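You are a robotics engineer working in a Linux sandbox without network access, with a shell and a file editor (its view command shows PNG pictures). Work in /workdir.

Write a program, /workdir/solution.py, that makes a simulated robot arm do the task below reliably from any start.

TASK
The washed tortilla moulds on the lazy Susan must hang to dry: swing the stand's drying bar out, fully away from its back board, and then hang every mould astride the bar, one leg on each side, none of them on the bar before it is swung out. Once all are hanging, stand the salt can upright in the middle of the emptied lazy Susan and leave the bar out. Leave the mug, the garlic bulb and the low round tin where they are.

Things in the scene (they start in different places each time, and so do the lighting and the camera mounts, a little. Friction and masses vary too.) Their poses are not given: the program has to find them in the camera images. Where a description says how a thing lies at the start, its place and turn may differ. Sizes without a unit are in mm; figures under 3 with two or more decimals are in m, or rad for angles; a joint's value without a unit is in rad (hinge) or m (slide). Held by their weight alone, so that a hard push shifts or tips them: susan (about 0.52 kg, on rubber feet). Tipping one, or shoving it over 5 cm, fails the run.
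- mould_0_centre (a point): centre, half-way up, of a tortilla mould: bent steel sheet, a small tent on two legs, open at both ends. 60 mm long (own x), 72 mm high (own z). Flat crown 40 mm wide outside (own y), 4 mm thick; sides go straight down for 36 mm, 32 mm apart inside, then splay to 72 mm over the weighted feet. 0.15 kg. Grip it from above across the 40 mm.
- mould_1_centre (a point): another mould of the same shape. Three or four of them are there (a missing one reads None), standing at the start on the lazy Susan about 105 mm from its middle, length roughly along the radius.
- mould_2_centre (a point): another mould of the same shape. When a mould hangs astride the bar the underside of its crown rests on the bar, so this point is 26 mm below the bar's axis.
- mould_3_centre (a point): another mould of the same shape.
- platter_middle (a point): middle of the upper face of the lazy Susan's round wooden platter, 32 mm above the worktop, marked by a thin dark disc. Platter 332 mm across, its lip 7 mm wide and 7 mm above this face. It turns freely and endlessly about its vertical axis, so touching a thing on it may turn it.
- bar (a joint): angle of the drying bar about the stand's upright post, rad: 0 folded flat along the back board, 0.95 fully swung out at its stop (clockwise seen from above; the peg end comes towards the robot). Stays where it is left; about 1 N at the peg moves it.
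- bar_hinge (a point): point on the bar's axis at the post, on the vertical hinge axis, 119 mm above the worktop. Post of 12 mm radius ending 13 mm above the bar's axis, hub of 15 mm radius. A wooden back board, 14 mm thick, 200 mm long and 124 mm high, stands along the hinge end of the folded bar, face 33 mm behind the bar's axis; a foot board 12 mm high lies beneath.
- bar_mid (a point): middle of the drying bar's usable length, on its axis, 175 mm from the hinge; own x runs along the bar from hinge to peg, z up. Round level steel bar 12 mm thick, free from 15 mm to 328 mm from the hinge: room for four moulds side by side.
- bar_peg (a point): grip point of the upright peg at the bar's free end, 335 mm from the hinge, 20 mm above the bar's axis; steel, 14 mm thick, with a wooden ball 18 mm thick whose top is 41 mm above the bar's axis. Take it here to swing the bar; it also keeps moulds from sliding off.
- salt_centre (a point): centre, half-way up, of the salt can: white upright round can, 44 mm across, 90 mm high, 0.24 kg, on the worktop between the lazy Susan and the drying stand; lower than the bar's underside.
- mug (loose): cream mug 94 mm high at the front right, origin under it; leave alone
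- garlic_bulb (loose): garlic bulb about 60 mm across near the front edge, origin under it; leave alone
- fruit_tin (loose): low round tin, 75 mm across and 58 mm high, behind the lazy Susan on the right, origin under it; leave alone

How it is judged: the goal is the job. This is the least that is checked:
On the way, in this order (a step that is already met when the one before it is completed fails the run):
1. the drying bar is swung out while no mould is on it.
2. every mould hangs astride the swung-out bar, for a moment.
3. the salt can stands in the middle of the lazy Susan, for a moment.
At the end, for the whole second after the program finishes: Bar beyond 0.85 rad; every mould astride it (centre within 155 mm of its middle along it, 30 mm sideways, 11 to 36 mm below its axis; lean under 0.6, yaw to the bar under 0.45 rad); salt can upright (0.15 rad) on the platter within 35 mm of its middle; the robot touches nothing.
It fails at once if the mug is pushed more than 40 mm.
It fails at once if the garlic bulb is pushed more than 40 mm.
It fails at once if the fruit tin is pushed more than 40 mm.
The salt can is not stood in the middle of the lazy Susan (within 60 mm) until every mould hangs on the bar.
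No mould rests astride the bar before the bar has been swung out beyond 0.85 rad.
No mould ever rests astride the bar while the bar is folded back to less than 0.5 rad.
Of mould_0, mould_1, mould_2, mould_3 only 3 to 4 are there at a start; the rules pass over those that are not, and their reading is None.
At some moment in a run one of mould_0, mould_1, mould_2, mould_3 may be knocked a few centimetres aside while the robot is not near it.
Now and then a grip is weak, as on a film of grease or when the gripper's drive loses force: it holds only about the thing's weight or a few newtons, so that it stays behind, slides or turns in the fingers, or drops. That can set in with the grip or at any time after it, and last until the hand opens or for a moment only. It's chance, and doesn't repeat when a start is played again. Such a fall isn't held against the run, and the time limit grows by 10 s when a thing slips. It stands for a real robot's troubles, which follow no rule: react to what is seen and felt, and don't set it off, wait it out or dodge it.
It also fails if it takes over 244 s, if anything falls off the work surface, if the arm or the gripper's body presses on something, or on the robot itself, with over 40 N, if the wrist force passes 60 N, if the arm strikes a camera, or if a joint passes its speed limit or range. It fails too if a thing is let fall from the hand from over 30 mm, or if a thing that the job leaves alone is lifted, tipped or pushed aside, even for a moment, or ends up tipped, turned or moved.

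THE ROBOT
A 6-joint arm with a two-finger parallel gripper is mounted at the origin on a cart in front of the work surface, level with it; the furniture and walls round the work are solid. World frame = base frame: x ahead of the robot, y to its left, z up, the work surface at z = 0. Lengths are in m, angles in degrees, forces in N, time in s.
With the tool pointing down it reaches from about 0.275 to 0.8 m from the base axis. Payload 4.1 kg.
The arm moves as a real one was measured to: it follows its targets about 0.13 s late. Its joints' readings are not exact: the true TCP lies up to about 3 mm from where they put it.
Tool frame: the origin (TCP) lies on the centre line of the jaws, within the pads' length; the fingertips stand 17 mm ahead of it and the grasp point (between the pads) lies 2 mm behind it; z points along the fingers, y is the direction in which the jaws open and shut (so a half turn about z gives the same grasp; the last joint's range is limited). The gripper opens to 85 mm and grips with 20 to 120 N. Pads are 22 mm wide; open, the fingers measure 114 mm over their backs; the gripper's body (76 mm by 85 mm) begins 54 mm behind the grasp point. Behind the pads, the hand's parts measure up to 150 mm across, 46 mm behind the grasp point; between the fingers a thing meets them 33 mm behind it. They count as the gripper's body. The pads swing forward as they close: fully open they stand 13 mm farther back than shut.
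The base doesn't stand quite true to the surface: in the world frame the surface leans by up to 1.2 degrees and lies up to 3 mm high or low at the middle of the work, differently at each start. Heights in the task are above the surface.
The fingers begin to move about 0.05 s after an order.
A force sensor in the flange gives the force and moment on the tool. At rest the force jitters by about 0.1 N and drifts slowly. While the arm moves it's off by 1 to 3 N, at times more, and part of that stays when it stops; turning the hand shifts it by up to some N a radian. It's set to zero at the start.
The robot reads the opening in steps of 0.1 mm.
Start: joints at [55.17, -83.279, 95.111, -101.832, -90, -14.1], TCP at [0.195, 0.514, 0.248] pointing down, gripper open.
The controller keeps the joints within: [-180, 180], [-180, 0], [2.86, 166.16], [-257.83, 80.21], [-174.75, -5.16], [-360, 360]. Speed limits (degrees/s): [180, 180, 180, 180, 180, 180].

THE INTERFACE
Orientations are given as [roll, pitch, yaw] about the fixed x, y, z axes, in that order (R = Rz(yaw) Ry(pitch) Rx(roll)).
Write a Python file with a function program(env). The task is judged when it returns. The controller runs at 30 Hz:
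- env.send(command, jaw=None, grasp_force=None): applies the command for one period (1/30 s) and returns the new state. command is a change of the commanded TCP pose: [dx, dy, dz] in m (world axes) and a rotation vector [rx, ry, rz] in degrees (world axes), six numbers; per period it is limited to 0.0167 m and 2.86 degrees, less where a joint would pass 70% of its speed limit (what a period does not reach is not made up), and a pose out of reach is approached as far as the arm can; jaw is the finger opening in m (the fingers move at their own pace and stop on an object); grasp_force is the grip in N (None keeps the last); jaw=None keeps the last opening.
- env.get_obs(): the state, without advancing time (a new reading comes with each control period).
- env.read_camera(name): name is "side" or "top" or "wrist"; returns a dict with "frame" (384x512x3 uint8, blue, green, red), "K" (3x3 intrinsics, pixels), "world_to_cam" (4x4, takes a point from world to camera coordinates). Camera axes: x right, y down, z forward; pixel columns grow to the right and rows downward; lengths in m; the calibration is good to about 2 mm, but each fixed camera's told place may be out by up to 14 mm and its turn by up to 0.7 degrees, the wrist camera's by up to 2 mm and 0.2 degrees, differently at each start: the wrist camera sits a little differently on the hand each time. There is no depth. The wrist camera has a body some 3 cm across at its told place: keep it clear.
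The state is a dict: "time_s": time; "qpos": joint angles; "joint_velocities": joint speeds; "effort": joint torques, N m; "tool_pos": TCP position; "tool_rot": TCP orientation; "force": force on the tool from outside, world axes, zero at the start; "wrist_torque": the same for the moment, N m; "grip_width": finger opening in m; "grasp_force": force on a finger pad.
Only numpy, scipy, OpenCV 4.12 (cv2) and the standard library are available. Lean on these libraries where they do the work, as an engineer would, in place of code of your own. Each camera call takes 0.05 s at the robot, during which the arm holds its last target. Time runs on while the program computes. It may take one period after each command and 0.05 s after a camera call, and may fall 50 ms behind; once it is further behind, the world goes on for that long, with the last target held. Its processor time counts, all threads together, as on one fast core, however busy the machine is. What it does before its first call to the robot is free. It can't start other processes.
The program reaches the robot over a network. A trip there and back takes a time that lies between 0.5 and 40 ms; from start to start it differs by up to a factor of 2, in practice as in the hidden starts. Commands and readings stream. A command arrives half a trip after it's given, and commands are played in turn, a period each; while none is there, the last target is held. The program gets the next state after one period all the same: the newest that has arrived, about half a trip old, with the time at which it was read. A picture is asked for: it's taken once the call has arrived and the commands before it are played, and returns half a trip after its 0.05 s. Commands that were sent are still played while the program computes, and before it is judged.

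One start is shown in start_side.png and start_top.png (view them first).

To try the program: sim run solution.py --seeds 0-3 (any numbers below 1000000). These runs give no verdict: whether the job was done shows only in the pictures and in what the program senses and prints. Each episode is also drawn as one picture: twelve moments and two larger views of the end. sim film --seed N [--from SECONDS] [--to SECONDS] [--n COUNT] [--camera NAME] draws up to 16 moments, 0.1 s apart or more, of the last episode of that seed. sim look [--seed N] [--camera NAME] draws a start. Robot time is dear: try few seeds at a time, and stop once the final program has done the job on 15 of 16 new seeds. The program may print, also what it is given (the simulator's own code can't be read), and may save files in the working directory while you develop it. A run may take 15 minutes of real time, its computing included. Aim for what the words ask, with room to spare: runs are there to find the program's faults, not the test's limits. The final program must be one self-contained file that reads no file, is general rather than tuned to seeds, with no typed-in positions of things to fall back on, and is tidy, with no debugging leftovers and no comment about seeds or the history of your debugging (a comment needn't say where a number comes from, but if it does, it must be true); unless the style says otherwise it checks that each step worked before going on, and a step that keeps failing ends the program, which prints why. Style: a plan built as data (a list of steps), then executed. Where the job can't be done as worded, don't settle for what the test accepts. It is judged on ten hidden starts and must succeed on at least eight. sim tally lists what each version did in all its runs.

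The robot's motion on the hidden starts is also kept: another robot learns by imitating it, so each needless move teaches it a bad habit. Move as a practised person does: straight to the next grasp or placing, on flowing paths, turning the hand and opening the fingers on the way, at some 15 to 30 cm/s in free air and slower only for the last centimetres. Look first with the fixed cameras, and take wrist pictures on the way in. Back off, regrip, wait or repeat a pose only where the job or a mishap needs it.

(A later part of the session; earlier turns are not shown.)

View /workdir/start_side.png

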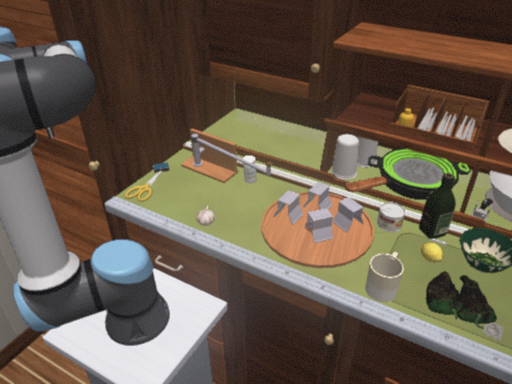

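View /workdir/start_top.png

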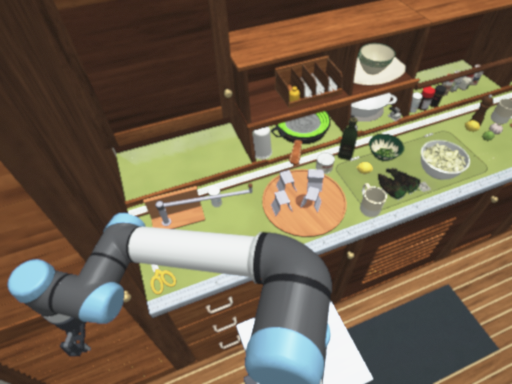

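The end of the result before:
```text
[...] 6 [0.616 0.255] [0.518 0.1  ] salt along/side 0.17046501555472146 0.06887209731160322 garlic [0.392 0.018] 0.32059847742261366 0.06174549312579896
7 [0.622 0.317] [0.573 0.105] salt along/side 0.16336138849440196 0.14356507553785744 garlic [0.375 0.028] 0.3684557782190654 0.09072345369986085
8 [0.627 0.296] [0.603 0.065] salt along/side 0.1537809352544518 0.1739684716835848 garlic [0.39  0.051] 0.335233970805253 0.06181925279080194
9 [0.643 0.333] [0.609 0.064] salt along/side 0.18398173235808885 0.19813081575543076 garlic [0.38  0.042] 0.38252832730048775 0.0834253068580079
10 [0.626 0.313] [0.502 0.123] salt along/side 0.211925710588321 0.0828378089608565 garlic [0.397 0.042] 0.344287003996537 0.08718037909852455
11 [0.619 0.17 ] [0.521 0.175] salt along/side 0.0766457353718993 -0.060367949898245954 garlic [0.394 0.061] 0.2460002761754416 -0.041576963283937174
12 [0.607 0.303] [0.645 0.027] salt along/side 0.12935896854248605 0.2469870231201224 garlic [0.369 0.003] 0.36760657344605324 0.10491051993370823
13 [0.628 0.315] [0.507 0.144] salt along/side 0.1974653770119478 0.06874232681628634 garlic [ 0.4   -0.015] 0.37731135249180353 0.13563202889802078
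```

```bash
cd /workdir; cat > /tmp/t.py <<'E'
import cv2,numpy as np,pickle,glob
d=pickle.load(open('fly/s8329635020128.pkl','rb'));e=pickle.load(open('fly/s8324861333046.pkl','rb'))
up=lambda im,f:cv2.resize(im,None,fx=f,fy=f,interpolation=cv2.INTER_CUBIC)
a=up(d['shots'][10]['frame'][20:290,0:300],2.5); b=up(e['shots'][9]['frame'][60:330,150:450],2.5)
c=up(e['shots'][1]['frame'][0:270,212:512],2.5); f=up(e['shots'][4]['frame'][0:270,100:400],2.5)
cv2.imwrite('/tmp/a.png',np.vstack([np.hstack([a,b]),np.hstack([c,f])]))
ds=[pickle.load(open(f,'rb')) for f in sorted(glob.glob('data/*.pkl'))]
def cl(im):
    h,s,v=cv2.split(cv2.cvtColor(cv2.GaussianBlur(im,(0,0),.7),cv2.COLOR_BGR2HSV).astype(np.float32))
    st=np.clip((70-s)/30,0,1)*np.clip((v-45)/15,0,1)
    wd=np.clip((s-60)/30,0,1)*np.clip((24-h)/5,0,1)
    gr=np.clip((s-45)/30,0,1)*np.clip((h-22)/5,0,1)*(h<60)
    return (np.dstack([st,gr,wd])*255).astype(np.uint8)
ims=[up(cl(x['side']['frame'])[110:310,100:420],1.6) for x in ds[:12]]+[cl(s['frame'])[:320] for s in e['shots'][1:10:3]]
cv2.imwrite('/tmp/b.png',np.vstack([np.hstack(ims[i:i+3]) for i in range(0,15,3)]))
E
python3 /tmp/t.py
```

View /tmp/a.png

View /tmp/b.png

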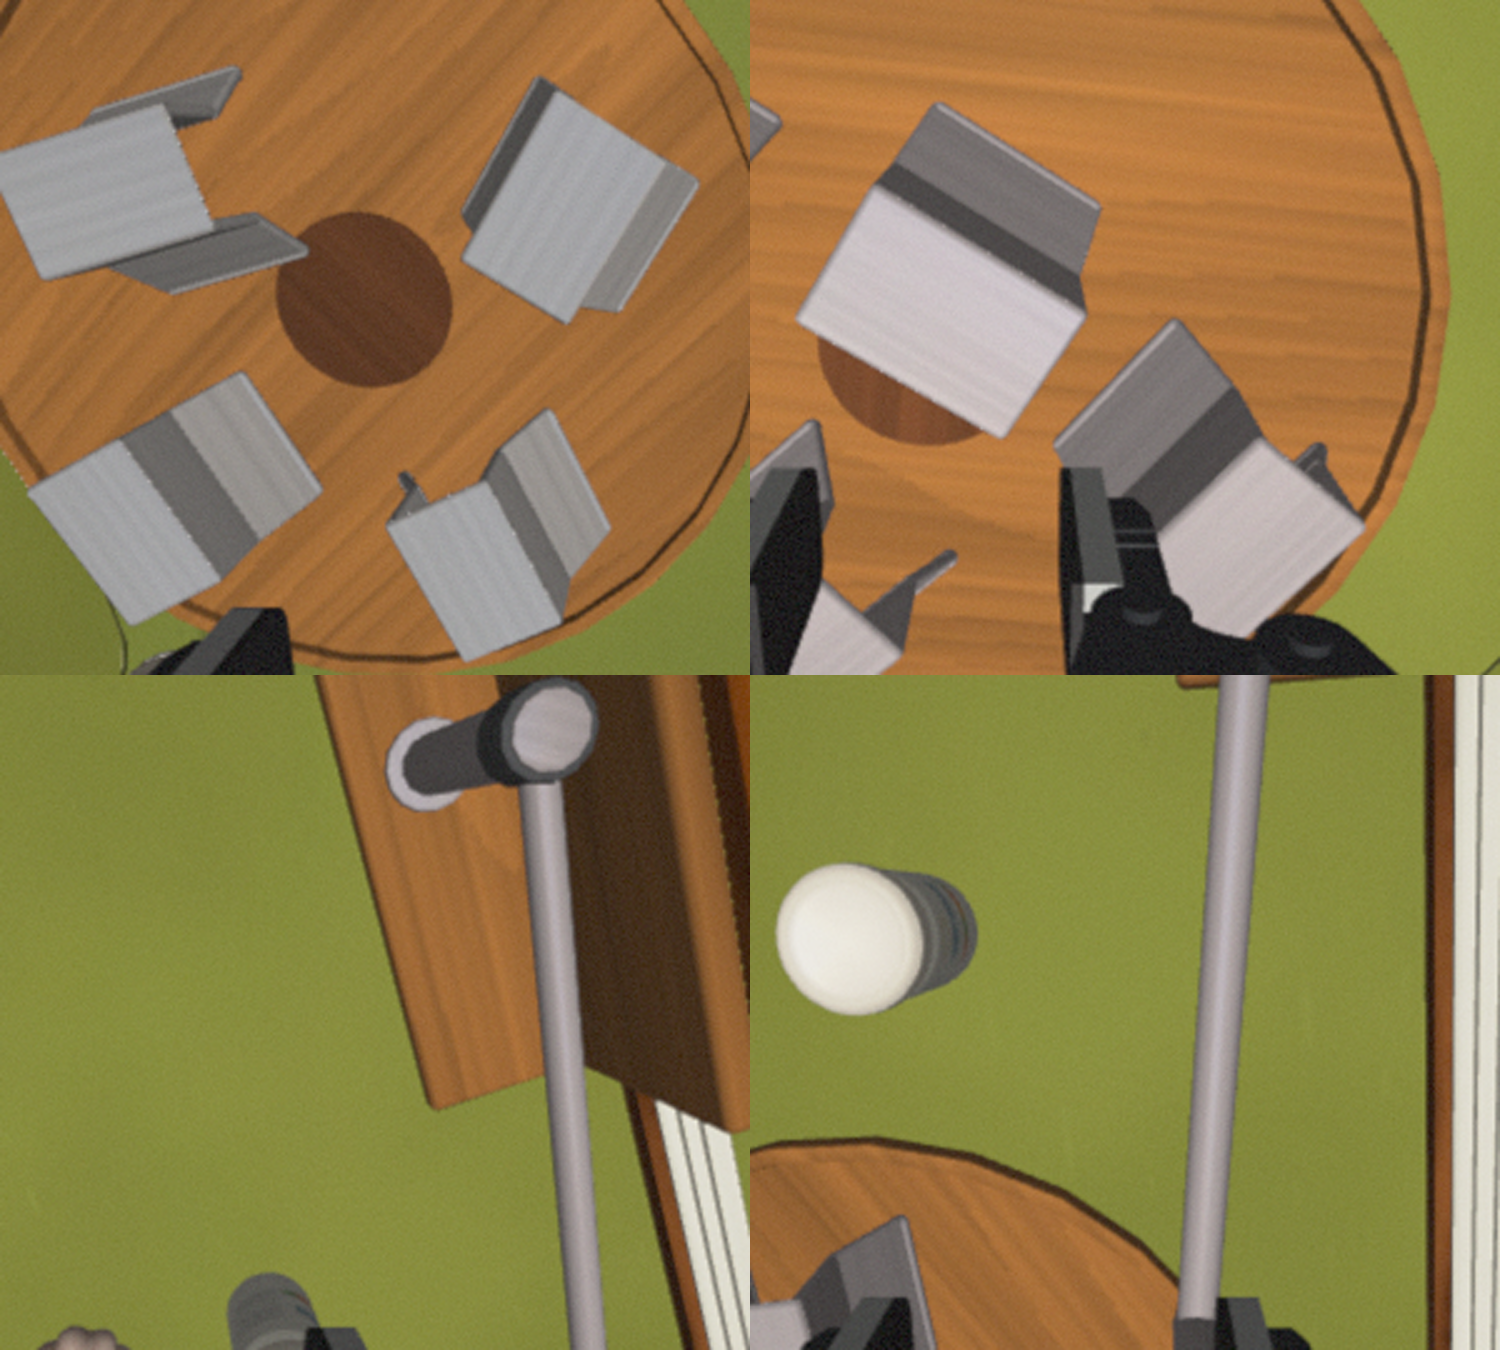

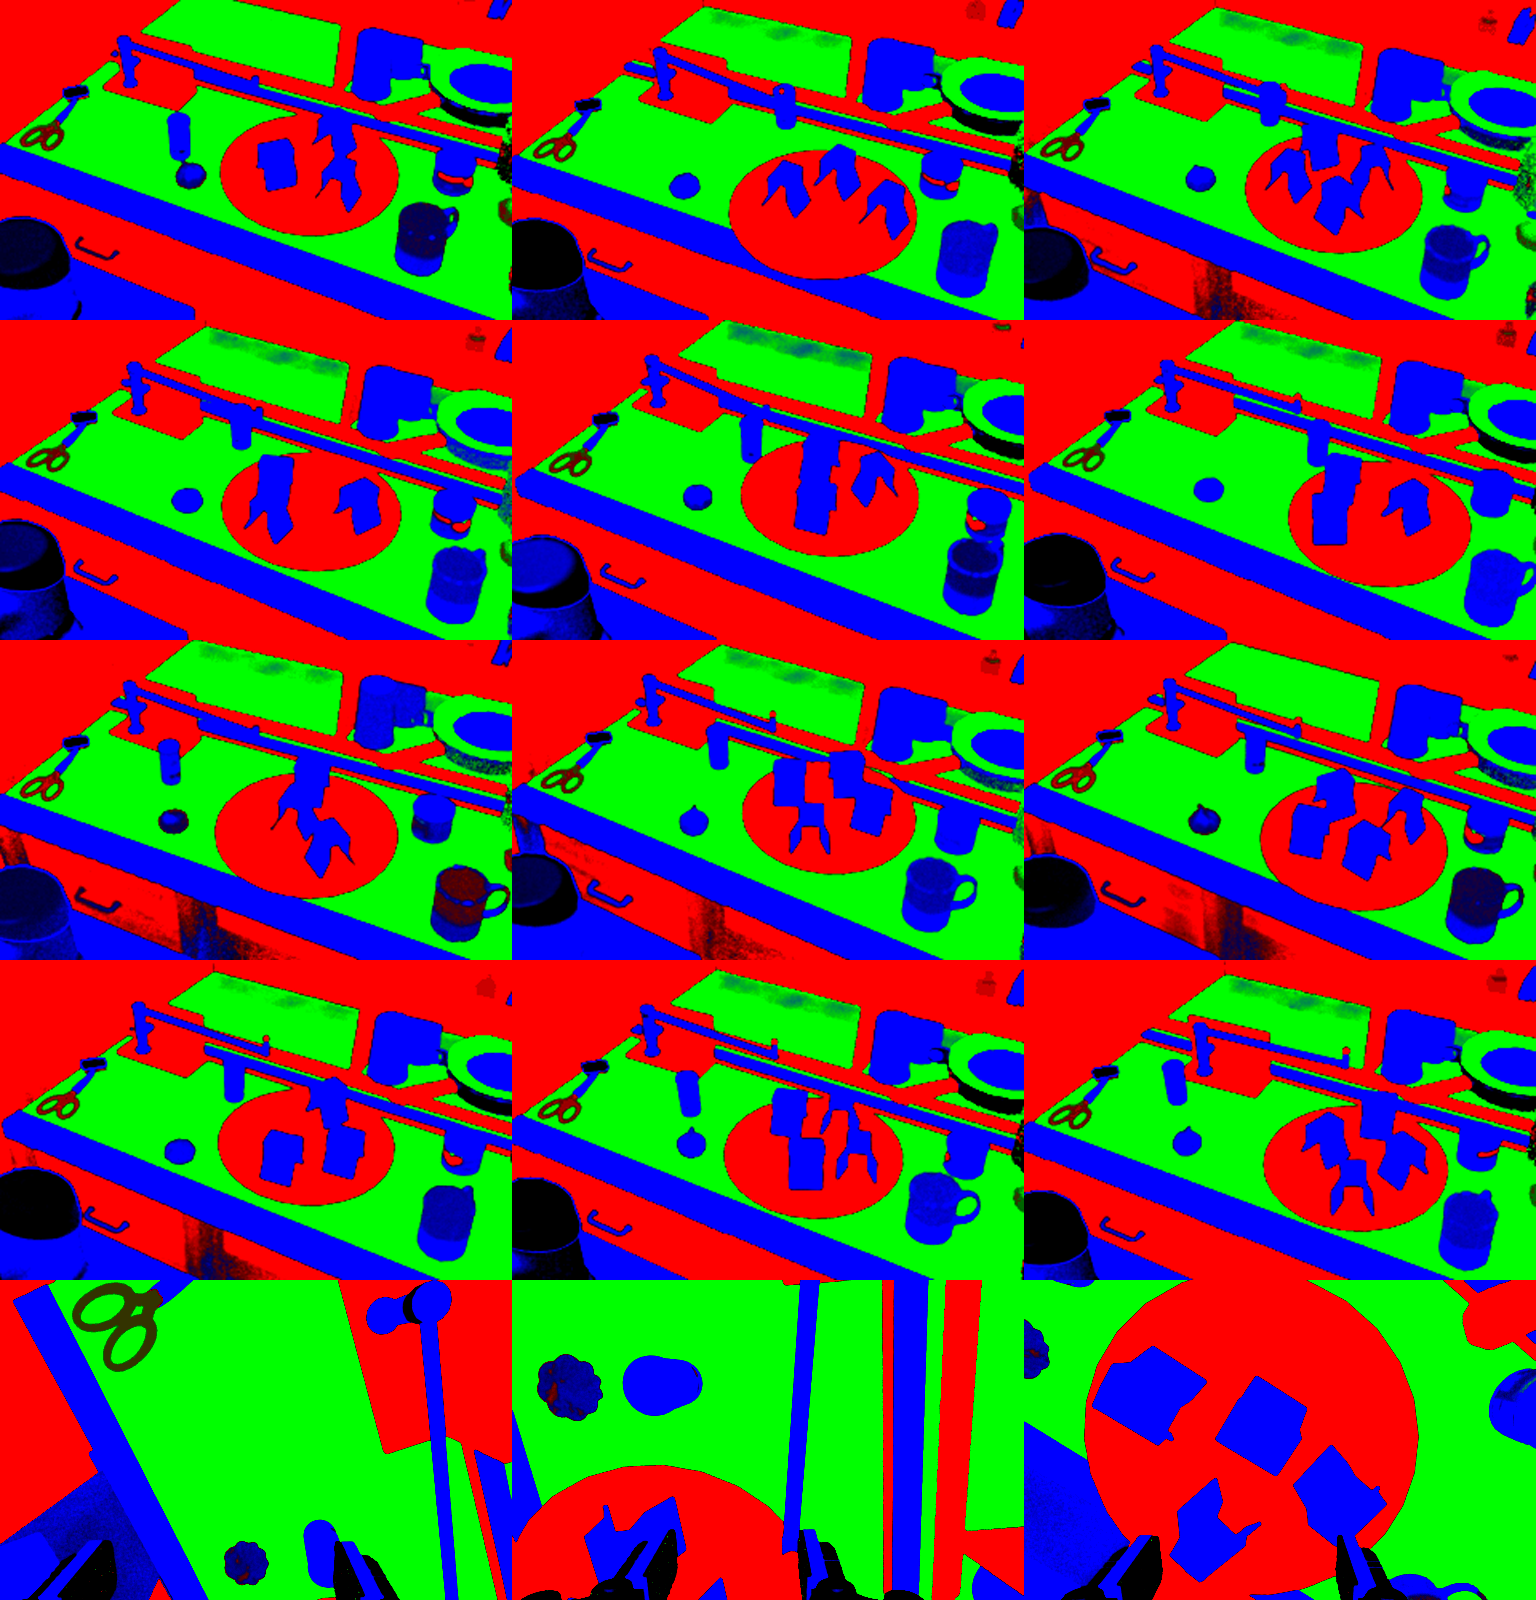

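```bash
mkdir -p /workdir/src; cd /workdir/src; cat > a_vision.py <<'E'
import itertools
import time

import cv2
import numpy as np
from scipy.spatial import ConvexHull
from scipy.spatial.transform import Rotation

cv2.setNumThreads(1)

# ---------------------------------------------------------------- dimensions
PLATTER_TOP, PLATTER_RADIUS, LIP_TOP = 0.032, 0.166, 0.039
MOULD_LENGTH, MOULD_WIDTH, MOULD_HEIGHT, MOULD_SPAN, SHEET = 0.060, 0.040, 0.072, 0.072, 0.004
BAR_HEIGHT, BAR_RADIUS, BAR_STOP = 0.119, 0.006, 0.95
PEG_REACH, PEG_TOP, BALL_RADIUS = 0.335, 0.160, 0.009
SALT_RADIUS, SALT_HEIGHT = 0.022, 0.090
WORKTOP = np.array([[0.29, -0.45], [0.72, 0.41]])  # corners of the area that is searched

STEEL, WOOD = 0, 1  # colour classes; white things count as steel


# -------------------------------------------------------------------- models
def heading(angle):
    return np.array([np.cos(angle), np.sin(angle), 0.0])


def turn(axis, angle):
    return Rotation.from_rotvec(np.eye(3)["xyz".index(axis)] * angle).as_matrix()


def wrap(angle, period=2 * np.pi):
    return (angle + period / 2) % period - period / 2


def box(xs, ys, zs):
    return np.array(list(itertools.product(xs, ys, zs)), float)


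def circle(radius, z, x=0.0, count=16):
    angles = np.arange(count) * 2 * np.pi / count
    return np.c_[x + radius * np.cos(angles), radius * np.sin(angles), np.full(count, z)]


def drum(radius, bottom, top, x=0.0):
    return np.vstack([circle(radius, bottom, x), circle(radius, top, x)])


def line(start, end, spacing=0.006, radius=0.0):
    """Edge samples, each a row of point, tangent and radius. With a radius they stand
    for the two outlines of a rod."""
    start, end = np.array(start, float), np.array(end, float)
    length = np.linalg.norm(end - start)
    count = max(int(length / spacing), 2)
    points = start + np.outer((np.arange(count) + 0.5) / count, end - start)
    return np.vstack([np.c_[points, np.tile((end - start) / length, (count, 1)), np.full(count, r)]
                      for r in ((radius, -radius) if radius else (0.0,))])


def ring(radius, z, x=0.0, count=24, roundness=0.0):
    """Edge samples of a level circle; one of no radius but some roundness is a ball."""
    tangents = np.cross([0, 0, 1], circle(1.0, 0.0, count=count))
    return np.c_[circle(radius, z, x, count), tangents, np.full(count, roundness)]


class Body:
    """A rigid model: convex parts, each a colour and its corners, and edge samples."""

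    def __init__(self, parts, edges=(), rest=np.eye(3)):
        self.rest = rest
        self.parts = [(colour, corners @ rest.T) for colour, corners in parts]
        edges = np.vstack([np.zeros((0, 7)), *edges])
        self.edges = np.c_[edges[:, :3] @ rest.T, edges[:, 3:6] @ rest.T, edges[:, 6]]
        self.faces = [np.unique(ConvexHull(c).equations.round(6), axis=0) for _, c in self.parts]
        self.depth = -min(c[:, 2].min() for _, c in self.parts)

    def hides(self, points, eye):
        """Which of the points the body hides from the eye, all in the body's frame."""
        hidden = np.zeros(len(points), bool)
        for faces in self.faces:
            gap = points @ faces[:, :3].T + faces[:, 3] + 0.0002
            rate = (eye - points) @ faces[:, :3].T + 1e-12
            enter = np.where(rate < 0, -gap / rate, 0.0).max(axis=1)
            leave = np.where(rate > 0, -gap / rate, 1.0).min(axis=1)
            hidden |= enter < leave
        return hidden


def mould_body(rest=np.eye(3)):
    """Origin at the mould's centre."""
    x, y, z, foot = MOULD_LENGTH / 2, MOULD_WIDTH / 2, MOULD_HEIGHT / 2, MOULD_SPAN / 2
    knee = -0.001
    parts = [box((-x, x), (-y, y), (z - SHEET, z))]
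    edges = [line((end, -y, z), (end, y, z), 0.004) for end in (-x, x)]
    for side in (-1, 1):
        outer = [(side * y, z), (side * y, knee), (side * foot, SHEET / 2 - z)]
        inner = [(side * (y - SHEET), z - SHEET), (side * (y - SHEET), knee),
                 (side * (foot - SHEET), -z)]
        edges += [line((-x, *p), (x, *p)) for p in outer]
        for i in (0, 1):
            parts.append(np.array([(end, *p) for end in (-x, x)
                                   for p in outer[i:i + 2] + inner[i:i + 2]]))
            edges += [line((end, *profile[i]), (end, *profile[i + 1]), 0.008)
                      for end in (-x, x) for profile in (outer, inner)]
    return Body([(STEEL, p) for p in parts], edges, rest)


def salt_body(rest=np.eye(3)):
    """Origin at the can's centre."""
    z, rounded = SALT_HEIGHT / 2, 0.002
    return Body([(STEEL, drum(SALT_RADIUS - 0.0005, -z, z - rounded))],
                [ring(SALT_RADIUS - rounded, z - rounded, count=36, roundness=rounded),
                 ring(SALT_RADIUS - 0.0005, -z),
                 line((0, 0, -z), (0, 0, z - rounded), 0.008, SALT_RADIUS)], rest)


def stand_bodies():
    """The fixed part and the bar. Origin on the hinge at the bar's axis, x along the
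    folded bar, y towards the back board."""
    ground = -BAR_HEIGHT
    near, far, front, face, back = -0.040, 0.160, -0.035, 0.033, 0.047
    foot, top = ground + 0.012, ground + 0.124
    base = Body([(WOOD, box((near, far), (front, back), (ground, foot))),
                 (WOOD, box((near, far), (face, back), (foot, top))),
                 (STEEL, drum(0.012, foot, 0.013))],
                [line((near, front, ground), (far, front, ground)),
                 line((far, front, foot), (far, face, foot)),
                 line((near, front, foot), (near, face, foot)),
                 line((near, face, foot), (far, face, foot), 0.01),
                 line((near, face, top), (far, face, top), 0.01),
                 line((far, face, foot), (far, face, top), 0.01),
                 line((0, 0, foot + 0.005), (0, 0, -0.015), 0.01, 0.012),
                 ring(0.012, 0.013, count=16)])
    ball = PEG_TOP - BAR_HEIGHT - BALL_RADIUS
    rod = drum(BAR_RADIUS, 0.0, PEG_REACH / 4)[:, ::-1]
    bar = Body([(STEEL, rod + [i * PEG_REACH / 4, 0, 0]) for i in range(4)]
               + [(STEEL, drum(0.007, -BAR_RADIUS, ball - 0.006, PEG_REACH)),
                  (WOOD, drum(0.008, ball - 0.004, ball + 0.004, PEG_REACH))],
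               [line((0.02, 0, 0), (PEG_REACH - 0.012, 0, 0), 0.008, BAR_RADIUS),
                ring(0.0, ball, PEG_REACH, roundness=BALL_RADIUS)])
    return [base, bar]


MOULD = mould_body()
SALT = salt_body()
STAND = stand_bodies()
PLATTER = Body([(WOOD, drum(PLATTER_RADIUS, -0.012, 0.0))],
               [ring(PLATTER_RADIUS, LIP_TOP - PLATTER_TOP, count=72), ring(0.033, 0.0, count=36)])


class Thing:
    """Bodies at an estimated pose: x, y, z, yaw, the leans about the world's x and y, and
    the swing of the second body, if there is one."""

    def __init__(self, bodies, position, yaw=0.0, swing=0.0):
        self.bodies = bodies
        self.pose = np.array([*position, yaw, 0.0, 0.0, swing])
        self.covariance = np.diag(np.square([0.02, 0.02, 0.005, 0.2, 0.012, 0.012, 0.1]))
        self.quality = 0.0

    def copy(self):
        other = Thing(self.bodies, self.position)
        other.pose, other.covariance = self.pose.copy(), self.covariance.copy()
        other.quality = self.quality
        return other

    @property
    def position(self):
        return self.pose[:3]

    @property
    def yaw(self):
        return self.pose[3]

    def loosen(self, shift=0.0, height=0.0, yaw=0.0, lean=0.0, swing=0.0):
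        spread = [shift, shift, height, yaw, lean, lean, swing]
        self.covariance = self.covariance + np.diag(np.square(spread))

    def placed(self, pose=None):
        """Each body with its rotation and origin."""
        pose = self.pose if pose is None else pose
        return [(body, Rotation.from_euler("zxy", (pose[3] - i * pose[6], *pose[4:6])).as_matrix(),
                 pose[:3]) for i, body in enumerate(self.bodies)]

    def parts(self, pose=None):
        return [(colour, corners @ rot.T + origin) for body, rot, origin in self.placed(pose)
                for colour, corners in body.parts]

    def outline(self, eye, pose):
        """Points and tangents of the edges as they appear from the eye."""
        rows = np.vstack([np.c_[body.edges[:, :3] @ rot.T + origin, body.edges[:, 3:6] @ rot.T,
                                body.edges[:, 6]] for body, rot, origin in self.placed(pose)])
        side = np.cross(rows[:, 3:6], eye - rows[:, :3])
        side /= np.linalg.norm(side, axis=1, keepdims=True)
        return rows[:, :3] + side * rows[:, 6:], rows[:, 3:6]

    def hides(self, points, eye, pose=None):
        return np.any([body.hides((points - origin) @ rot, (eye - origin) @ rot)
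                       for body, rot, origin in self.placed(pose)], axis=0)


# -------------------------------------------------------------------- vision
def ramp(values, zero, one):
    return np.clip((values - zero) / (one - zero), 0, 1).astype(np.float32)


def paint(canvas, pixels, value):
    hull = cv2.convexHull(np.round(np.clip(pixels, -4000, 4000) * 16).astype(np.int32))
    cv2.fillConvexPoly(canvas, hull, value, cv2.LINE_8, 4)


class View:
    """A calibrated picture in which things are found and measured. `breathe` is called
    between pieces of work, so that the arm can be kept moving meanwhile."""

    def __init__(self, shot, breathe):
        self.breathe = breathe
        self.projection = shot["K"] @ shot["world_to_cam"][:3]
        self.focal = shot["K"][0, 0]
        self.camera = np.linalg.inv(shot["world_to_cam"])
        self.eye = self.camera[:3, 3]
        smooth = cv2.GaussianBlur(shot["frame"], (0, 0), 0.7)
        self.lab = cv2.cvtColor(smooth, cv2.COLOR_BGR2Lab).astype(np.float32)
        hue, saturation, value = cv2.split(cv2.cvtColor(smooth, cv2.COLOR_BGR2HSV))
        levels = np.arange(256)
        self.colours = [cv2.LUT(saturation, ramp(levels, 70, 40)) * cv2.LUT(value, ramp(levels, 30, 45)),
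                        cv2.LUT(saturation, ramp(levels, 60, 90))
                        * cv2.LUT(hue, ramp(levels, 24, 19) + ramp(levels, 168, 173))]
        self.clear = np.ones(hue.shape, np.float32)

    def project(self, points):
        image = points @ self.projection[:, :3].T + self.projection[:, 3]
        return image[..., :2] / np.maximum(image[..., 2:], 0.02)

    def locate(self, pixel, height):
        """The point at this height that is seen at the pixel."""
        ray = np.linalg.solve(self.projection[:, :3], [*pixel, 1.0])
        return self.eye + ray * (height - self.eye[2]) / ray[2]

    def scale(self, point):
        """Pixels per metre at the point."""
        return self.focal / np.linalg.norm(point - self.eye)

    def sample(self, image, pixels):
        return cv2.remap(image, pixels.astype(np.float32), None, cv2.INTER_LINEAR)

    def mask(self, parts, margin=1):
        """Leave what these convex parts cover out of all later work."""
        covered = np.zeros(self.clear.shape, np.uint8)
        for _, corners in parts:
            paint(covered, self.project(corners), 1)
        self.clear[cv2.dilate(covered, np.ones((2 * margin + 1,) * 2, np.uint8)) > 0] = 0

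    def shows(self, thing):
        """The share of the thing's corners that are in the picture and not masked."""
        corners = np.vstack([corners for _, corners in thing.parts()])
        return float(self.sample(self.clear, self.project(corners)[None]).mean())

    def blobs(self, colour, thickness, height):
        """Points on the worktop, at this height, in the thick patches of a colour."""
        patches = (self.colours[colour] * self.clear > 0.5).astype(np.uint8)
        inset = cv2.distanceTransform(patches, cv2.DIST_L2, 3)
        least = thickness / 2 * self.scale(np.array([*WORKTOP.mean(axis=0), height]))
        rows, columns = np.nonzero((inset > least) & (inset >= cv2.dilate(inset, np.ones((9, 9)))))
        found = []
        for i in np.argsort(-inset[rows, columns])[:300]:
            point = self.locate((columns[i], rows[i]), height)
            if (np.all((WORKTOP[0] < point[:2]) & (point[:2] < WORKTOP[1]))
                    and all(np.linalg.norm(point - other) > 0.035 for other in found)):
                found.append(point)
        return found

    def scan(self, thing, radius, yaws=(0.0,), swings=(0.0,), cell=0.002):
        """Slide the thing's silhouette, turned by each yaw and swing, over the colour classes.
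        Returns (score, thing at its best place) for each turn, the best first."""
        poses = [thing.pose + [0, 0, 0, yaw, 0, 0, swing] for yaw in yaws for swing in swings]
        shapes = [[(colour, self.project(corners)) for colour, corners in thing.parts(pose)]
                  for pose in poses]
        pixels = np.vstack([p for shape in shapes for _, p in shape])
        frame = np.array(self.clear.shape[::-1])
        anchor = self.project(np.vstack([corners for _, corners in thing.parts()]))
        anchor = np.clip(anchor, 0, frame).mean(axis=0)
        start = self.locate(anchor, thing.position[2])
        step = max(cell * self.scale(start), 0.7)
        pad, band = int(radius * self.scale(start) / step) + 1, 3
        corner = np.clip(pixels.min(axis=0), 0, frame) - band * step
        size = ((np.clip(pixels.max(axis=0), 0, frame) - corner) / step).astype(int) + band + 1
        crop = np.c_[np.eye(2) * step, corner - pad * step]
        classes = sorted({colour for colour, _ in shapes[0]})
        clear, *maps = [cv2.warpAffine(image, crop, tuple(size + 2 * pad),
                                       flags=cv2.INTER_LINEAR | cv2.WARP_INVERSE_MAP)
                        for image in [self.clear] + [self.colours[c] for c in classes]]
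        evidence = [(2 * colours - 1) * clear for colours in maps]
        results = []
        for pose, shape in zip(poses, shapes):
            labels = np.full(size[::-1], -1, np.float32)
            for colour, outline in shape:
                paint(labels, (outline - corner) / step, colour)
            match, total = 0.0, 1.0
            for colour, image in zip(classes, evidence):
                inside = (labels == colour).astype(np.float32)
                template = 2 * inside - cv2.dilate(inside, np.ones((2 * band + 1,) * 2))
                match = match + cv2.matchTemplate(image, template, cv2.TM_CCORR)
                total += np.abs(template).sum()
            _, score, _, best = cv2.minMaxLoc(match)
            moved = thing.copy()
            moved.pose = pose
            moved.pose[:3] += self.locate(anchor + (np.array(best) - pad) * step, start[2]) - start
            results.append((score / total, moved))
            self.breathe()
        return sorted(results, key=lambda result: -result[0])

    def edges_near(self, pixels, normals, reach):
        """How far along its normal the likeliest edge lies from each pixel; inf for none."""
        steps = np.arange(-reach - 2, reach + 3)
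        profile = self.sample(self.lab, pixels[:, None] + normals[:, None] * steps[:, None])
        contrast = np.linalg.norm(profile[:, 2:] - profile[:, :-2], axis=2)
        before, here, after = contrast[:, :-2], contrast[:, 1:-1], contrast[:, 2:]
        merit = np.sqrt(here) * np.exp(-0.7 * (steps[2:-2] / reach) ** 2)
        merit *= (here >= before) & (here > after) & (here > 7)
        pick = np.arange(len(pixels)), merit.argmax(axis=1)
        fine = (after - before)[pick] / np.maximum(2 * (2 * here - before - after)[pick], 1e-6)
        return np.where(merit[pick] > 0, steps[2:-2][pick[1]] + fine, np.inf)

    def fit(self, thing, guess=None, reaches=(0.005, 0.003, 0.002), others=()):
        """Align the thing's edges with the picture's, starting from `guess` and weighing in
        what was known before. The result's quality is the share of edges that were met."""
        pose = (guess or thing).pose.copy()
        known = np.linalg.inv(thing.covariance)
        result = thing.copy()
        result.quality = 0.0
        for reach in reaches:
            points, tangents = thing.outline(self.eye, pose)
            pixels = self.project(points)
            along = self.project(points + 0.001 * tangents) - pixels
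            length = np.linalg.norm(along, axis=1)
            seen = self.sample(self.clear, pixels[None])[0] > 0.99
            seen &= length > 0.0002 * self.scale(pose[:3])
            for hider, at in [(thing, pose)] + [(other, None) for other in others]:
                seen[seen] = ~hider.hides(points[seen], self.eye, at)
            if seen.sum() < 15:
                return result
            pixels, normals = pixels[seen], along[seen, ::-1] * [1, -1] / length[seen, None]
            span = int(np.clip(reach * np.median(length[seen]) / 0.001, 2, 25))
            offsets = self.edges_near(pixels, normals, span)
            met = np.isfinite(offsets)
            slopes = np.array([
                ((self.project(thing.outline(self.eye, pose + nudge)[0][seen]) - pixels)
                 * normals).sum(axis=1) / 1e-4 for nudge in np.eye(7) * 1e-4]).T[met]
            change = np.zeros(7)
            for tolerance in np.geomspace(span, 0.8, 6):
                weights = 0.4 / (1 + ((offsets[met] - slopes @ change) / tolerance) ** 2) ** 2
                information = known + slopes.T @ (slopes * weights[:, None])
                change = np.linalg.solve(information, slopes.T @ (weights * offsets[met])
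                                         + known @ (thing.pose - pose))
            pose = pose + change
            self.breathe()
        result.pose, result.covariance = pose, np.linalg.inv(information)
        result.quality = np.sum(np.abs(offsets[met] - slopes @ change) < 1.3) / seen.sum()
        return result
E
cat > /workdir/dv.py <<'E'
import pickle,glob
np.set_printoptions(precision=4,suppress=True,linewidth=160)
def draw(im,view,th,f=1,off=(0,0),col=(0,0,255)):
    p,_=th.outline(view.eye,th.pose);v=~th.hides(p,view.eye)
    for q in view.project(p[v]): cv2.circle(im,tuple(np.round(((q-off+.5)*f-.5)*8).astype(int).clip(-99999,99999).tolist()),8,col,-1,cv2.LINE_AA,3)
def up(im,f): return cv2.resize(im,None,fx=f,fy=f,interpolation=cv2.INTER_CUBIC)
def grid(ims,n,path='/tmp/a.png'):
    ims=list(ims)+[ims[0]*0]*(-len(ims)%n)
    cv2.imwrite(path,np.vstack([np.hstack(ims[i:i+n]) for i in range(0,len(ims),n)]))
nop=lambda:None
E
cd /workdir; cat > /tmp/t.py <<'E'
exec(open('src/a_vision.py').read());exec(open('dv.py').read())
ds=[pickle.load(open(f,'rb')) for f in sorted(glob.glob('data/*.pkl'))+sorted(glob.glob('fly/*.pkl'))]
ims=[]
for d in ds:
    t=time.process_time()
    v=View(d['side'],nop)
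    def best(bodies,seeds,r,**k): return max((v.scan(Thing(bodies,p,k.get('y0',0)),r,k.get('yaws',(0,)),cell=k.get('cell',.002))[0] for p in seeds),key=lambda a:a[0])
    s,pl=best([PLATTER],v.blobs(WOOD,.03,PLATTER_TOP),.12,cell=.005);s,pl=v.scan(pl,.02)[0]; pl=v.fit(pl)
    print('platter',round(s,2),pl.pose,pl.quality)
    seeds=[p+[0,0.06,BAR_HEIGHT-.012] for p in v.blobs(WOOD,.02,.012) if np.linalg.norm(p-pl.position)>.2]
    s,st=best(STAND[:1],seeds,.1,y0=-np.pi/2,cell=.004)
    s,st=v.scan(st,.02,np.arange(-.24,.25,.04))[0]
    st.bodies=STAND
    s2,st=v.scan(st,.004,swings=np.arange(-.05,.5,.02))[0]
    st=v.fit(st)
    print('stand',len(seeds),round(s,2),round(s2,2),st.pose,st.quality,time.process_time()-t)
    im=up(d['side']['frame'][110:310,100:420],2.4)
    for th in (pl,st): draw(im,v,th,2.4,(100,110))
    ims.append(im)
grid(ims[:8],2)
E
python3 /tmp/t.py
```

View /tmp/a.png

```text
platter 0.53 [ 0.4994 -0.2141  0.0285  0.0002 -0.007   0.0096  0.    ] 0.7407407407407407
stand 2 0.55 0.64 [ 0.6109  0.2795  0.119  -1.5851  0.0075  0.0012  0.0554] 0.8968609865470852 1.4746302039999999
platter 0.54 [ 0.4079 -0.2354  0.0276  0.0003 -0.01    0.0105  0.    ] 0.8055555555555556
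stand 2 0.52 0.62 [ 0.6312  0.2518  0.1174 -1.6594  0.0024 -0.0009  0.1178] 0.874439461883408 0.9328948699999997
platter 0.71 [ 0.7324  0.5688  0.0323  0.     -0.0003  0.0001  0.    ] 0.027777777777777776
stand 13 0.52 0.64 [ 0.6326  0.2846  0.118  -1.6228  0.0069 -0.0008  0.0308] 0.8705357142857143 0.7712927149999995
platter 0.46 [ 0.4855 -0.194   0.0311  0.      0.0029 -0.0032  0.    ] 0.8981481481481481
stand 2 0.57 0.65 [ 0.6313  0.3235  0.1173 -1.6141  0.0026 -0.0014  0.0494] 0.8214285714285714 0.5337165709999994
platter 0.43 [ 0.5156 -0.1733  0.0318 -0.      0.0068  0.0011  0.    ] 0.7592592592592593
stand 2 0.56 0.64 [ 0.6623  0.3425  0.1174 -1.6679 -0.001   0.0027  0.1103] 0.8385650224215246 0.622821182
platter 0.44 [ 0.5044 -0.268   0.0318 -0.      0.0024  0.0006  0.    ] 0.8981481481481481
stand 2 0.56 0.66 [ 0.6573  0.3195  0.1189 -1.6046  0.0056  0.0017 -0.019 ] 0.8883928571428571 0.564501345
platter 0.6 [ 0.4724 -0.2149  0.0264  0.0004 -0.0067  0.0137  0.    ] 0.8333333333333334
stand 3 0.44 0.56 [ 0.6345  0.2771  0.1182 -1.6863 -0.0002  0.0002  0.0146] 0.8928571428571429 0.5952036559999998
platter 0.33 [ 0.5272 -0.1799  0.0293  0.0002 -0.0065  0.0078  0.    ] 0.7407407407407407
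stand 2 0.47 0.64 [ 0.6317  0.3296  0.1183 -1.6067  0.0065 -0.0016  0.0308] 0.8705357142857143 0.5846812610000001
platter 0.37 [ 0.4705 -0.2166  0.0289  0.0002 -0.0001  0.0093  0.    ] 0.7592592592592593
stand 2 0.59 0.7 [ 0.6466  0.3139  0.1177 -1.6437  0.0053  0.0022  0.0122] 0.8928571428571429 0.570904209
platter 0.39 [ 0.5207 -0.1528  0.0315 -0.     -0.0028 -0.0041  0.    ] 0.8611111111111112
stand 2 0.56 0.7 [ 0.6552  0.3469  0.1195 -1.5709  0.0061  0.0024  0.0189] 0.9506726457399103 0.5916290990000004
platter 0.43 [ 0.486  -0.1719  0.0298  0.0001 -0.0041  0.0002  0.    ] 0.7037037037037037
stand 2 0.5 0.65 [ 0.6421  0.3304  0.1174 -1.544   0.0026 -0.0028  0.0607] 0.8705357142857143 0.5927687870000007
platter 0.37 [ 0.4833 -0.2476  0.0279  0.0003 -0.0061  0.0085  0.    ] 0.7407407407407407
stand 2 0.56 0.69 [ 0.6338  0.1844  0.1172 -1.5621  0.0056  0.0015 -0.0335] 0.9066666666666666 0.8240990929999992
platter 0.34 [ 0.5076 -0.1887  0.0284  0.0002 -0.0053  0.0016  0.    ] 0.8611111111111112
stand 2 0.55 0.66 [ 0.6237  0.3238  0.1158 -1.6396 -0.0058 -0.0015  0.1256] 0.8654708520179372 0.7397962329999999
platter 0.53 [ 0.5135 -0.2311  0.0301  0.0001 -0.0011 -0.0009  0.    ] 0.6759259259259259
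stand 2 0.47 0.57 [ 0.6364  0.3297  0.1176 -1.661   0.0063 -0.0034  0.0594] 0.8565022421524664 0.9024269460000003
platter 0.37 [ 0.456  -0.2039  0.0297  0.0001 -0.002  -0.0003  0.    ] 0.7222222222222222
stand 2 0.52 0.62 [ 0.6507  0.2543  0.1176 -1.6164  0.0057 -0.0043  0.1011] 0.852017937219731 0.8058146649999998
platter 0.63 [ 0.1425 -0.3045  0.0323 -0.     -0.0003 -0.001   0.    ] 0.2
stand 13 0.58 0.7 [ 0.6743  0.3592  0.119  -1.5679  0.0054  0.0017  0.0438] 0.8258928571428571 0.8767673889999994
```

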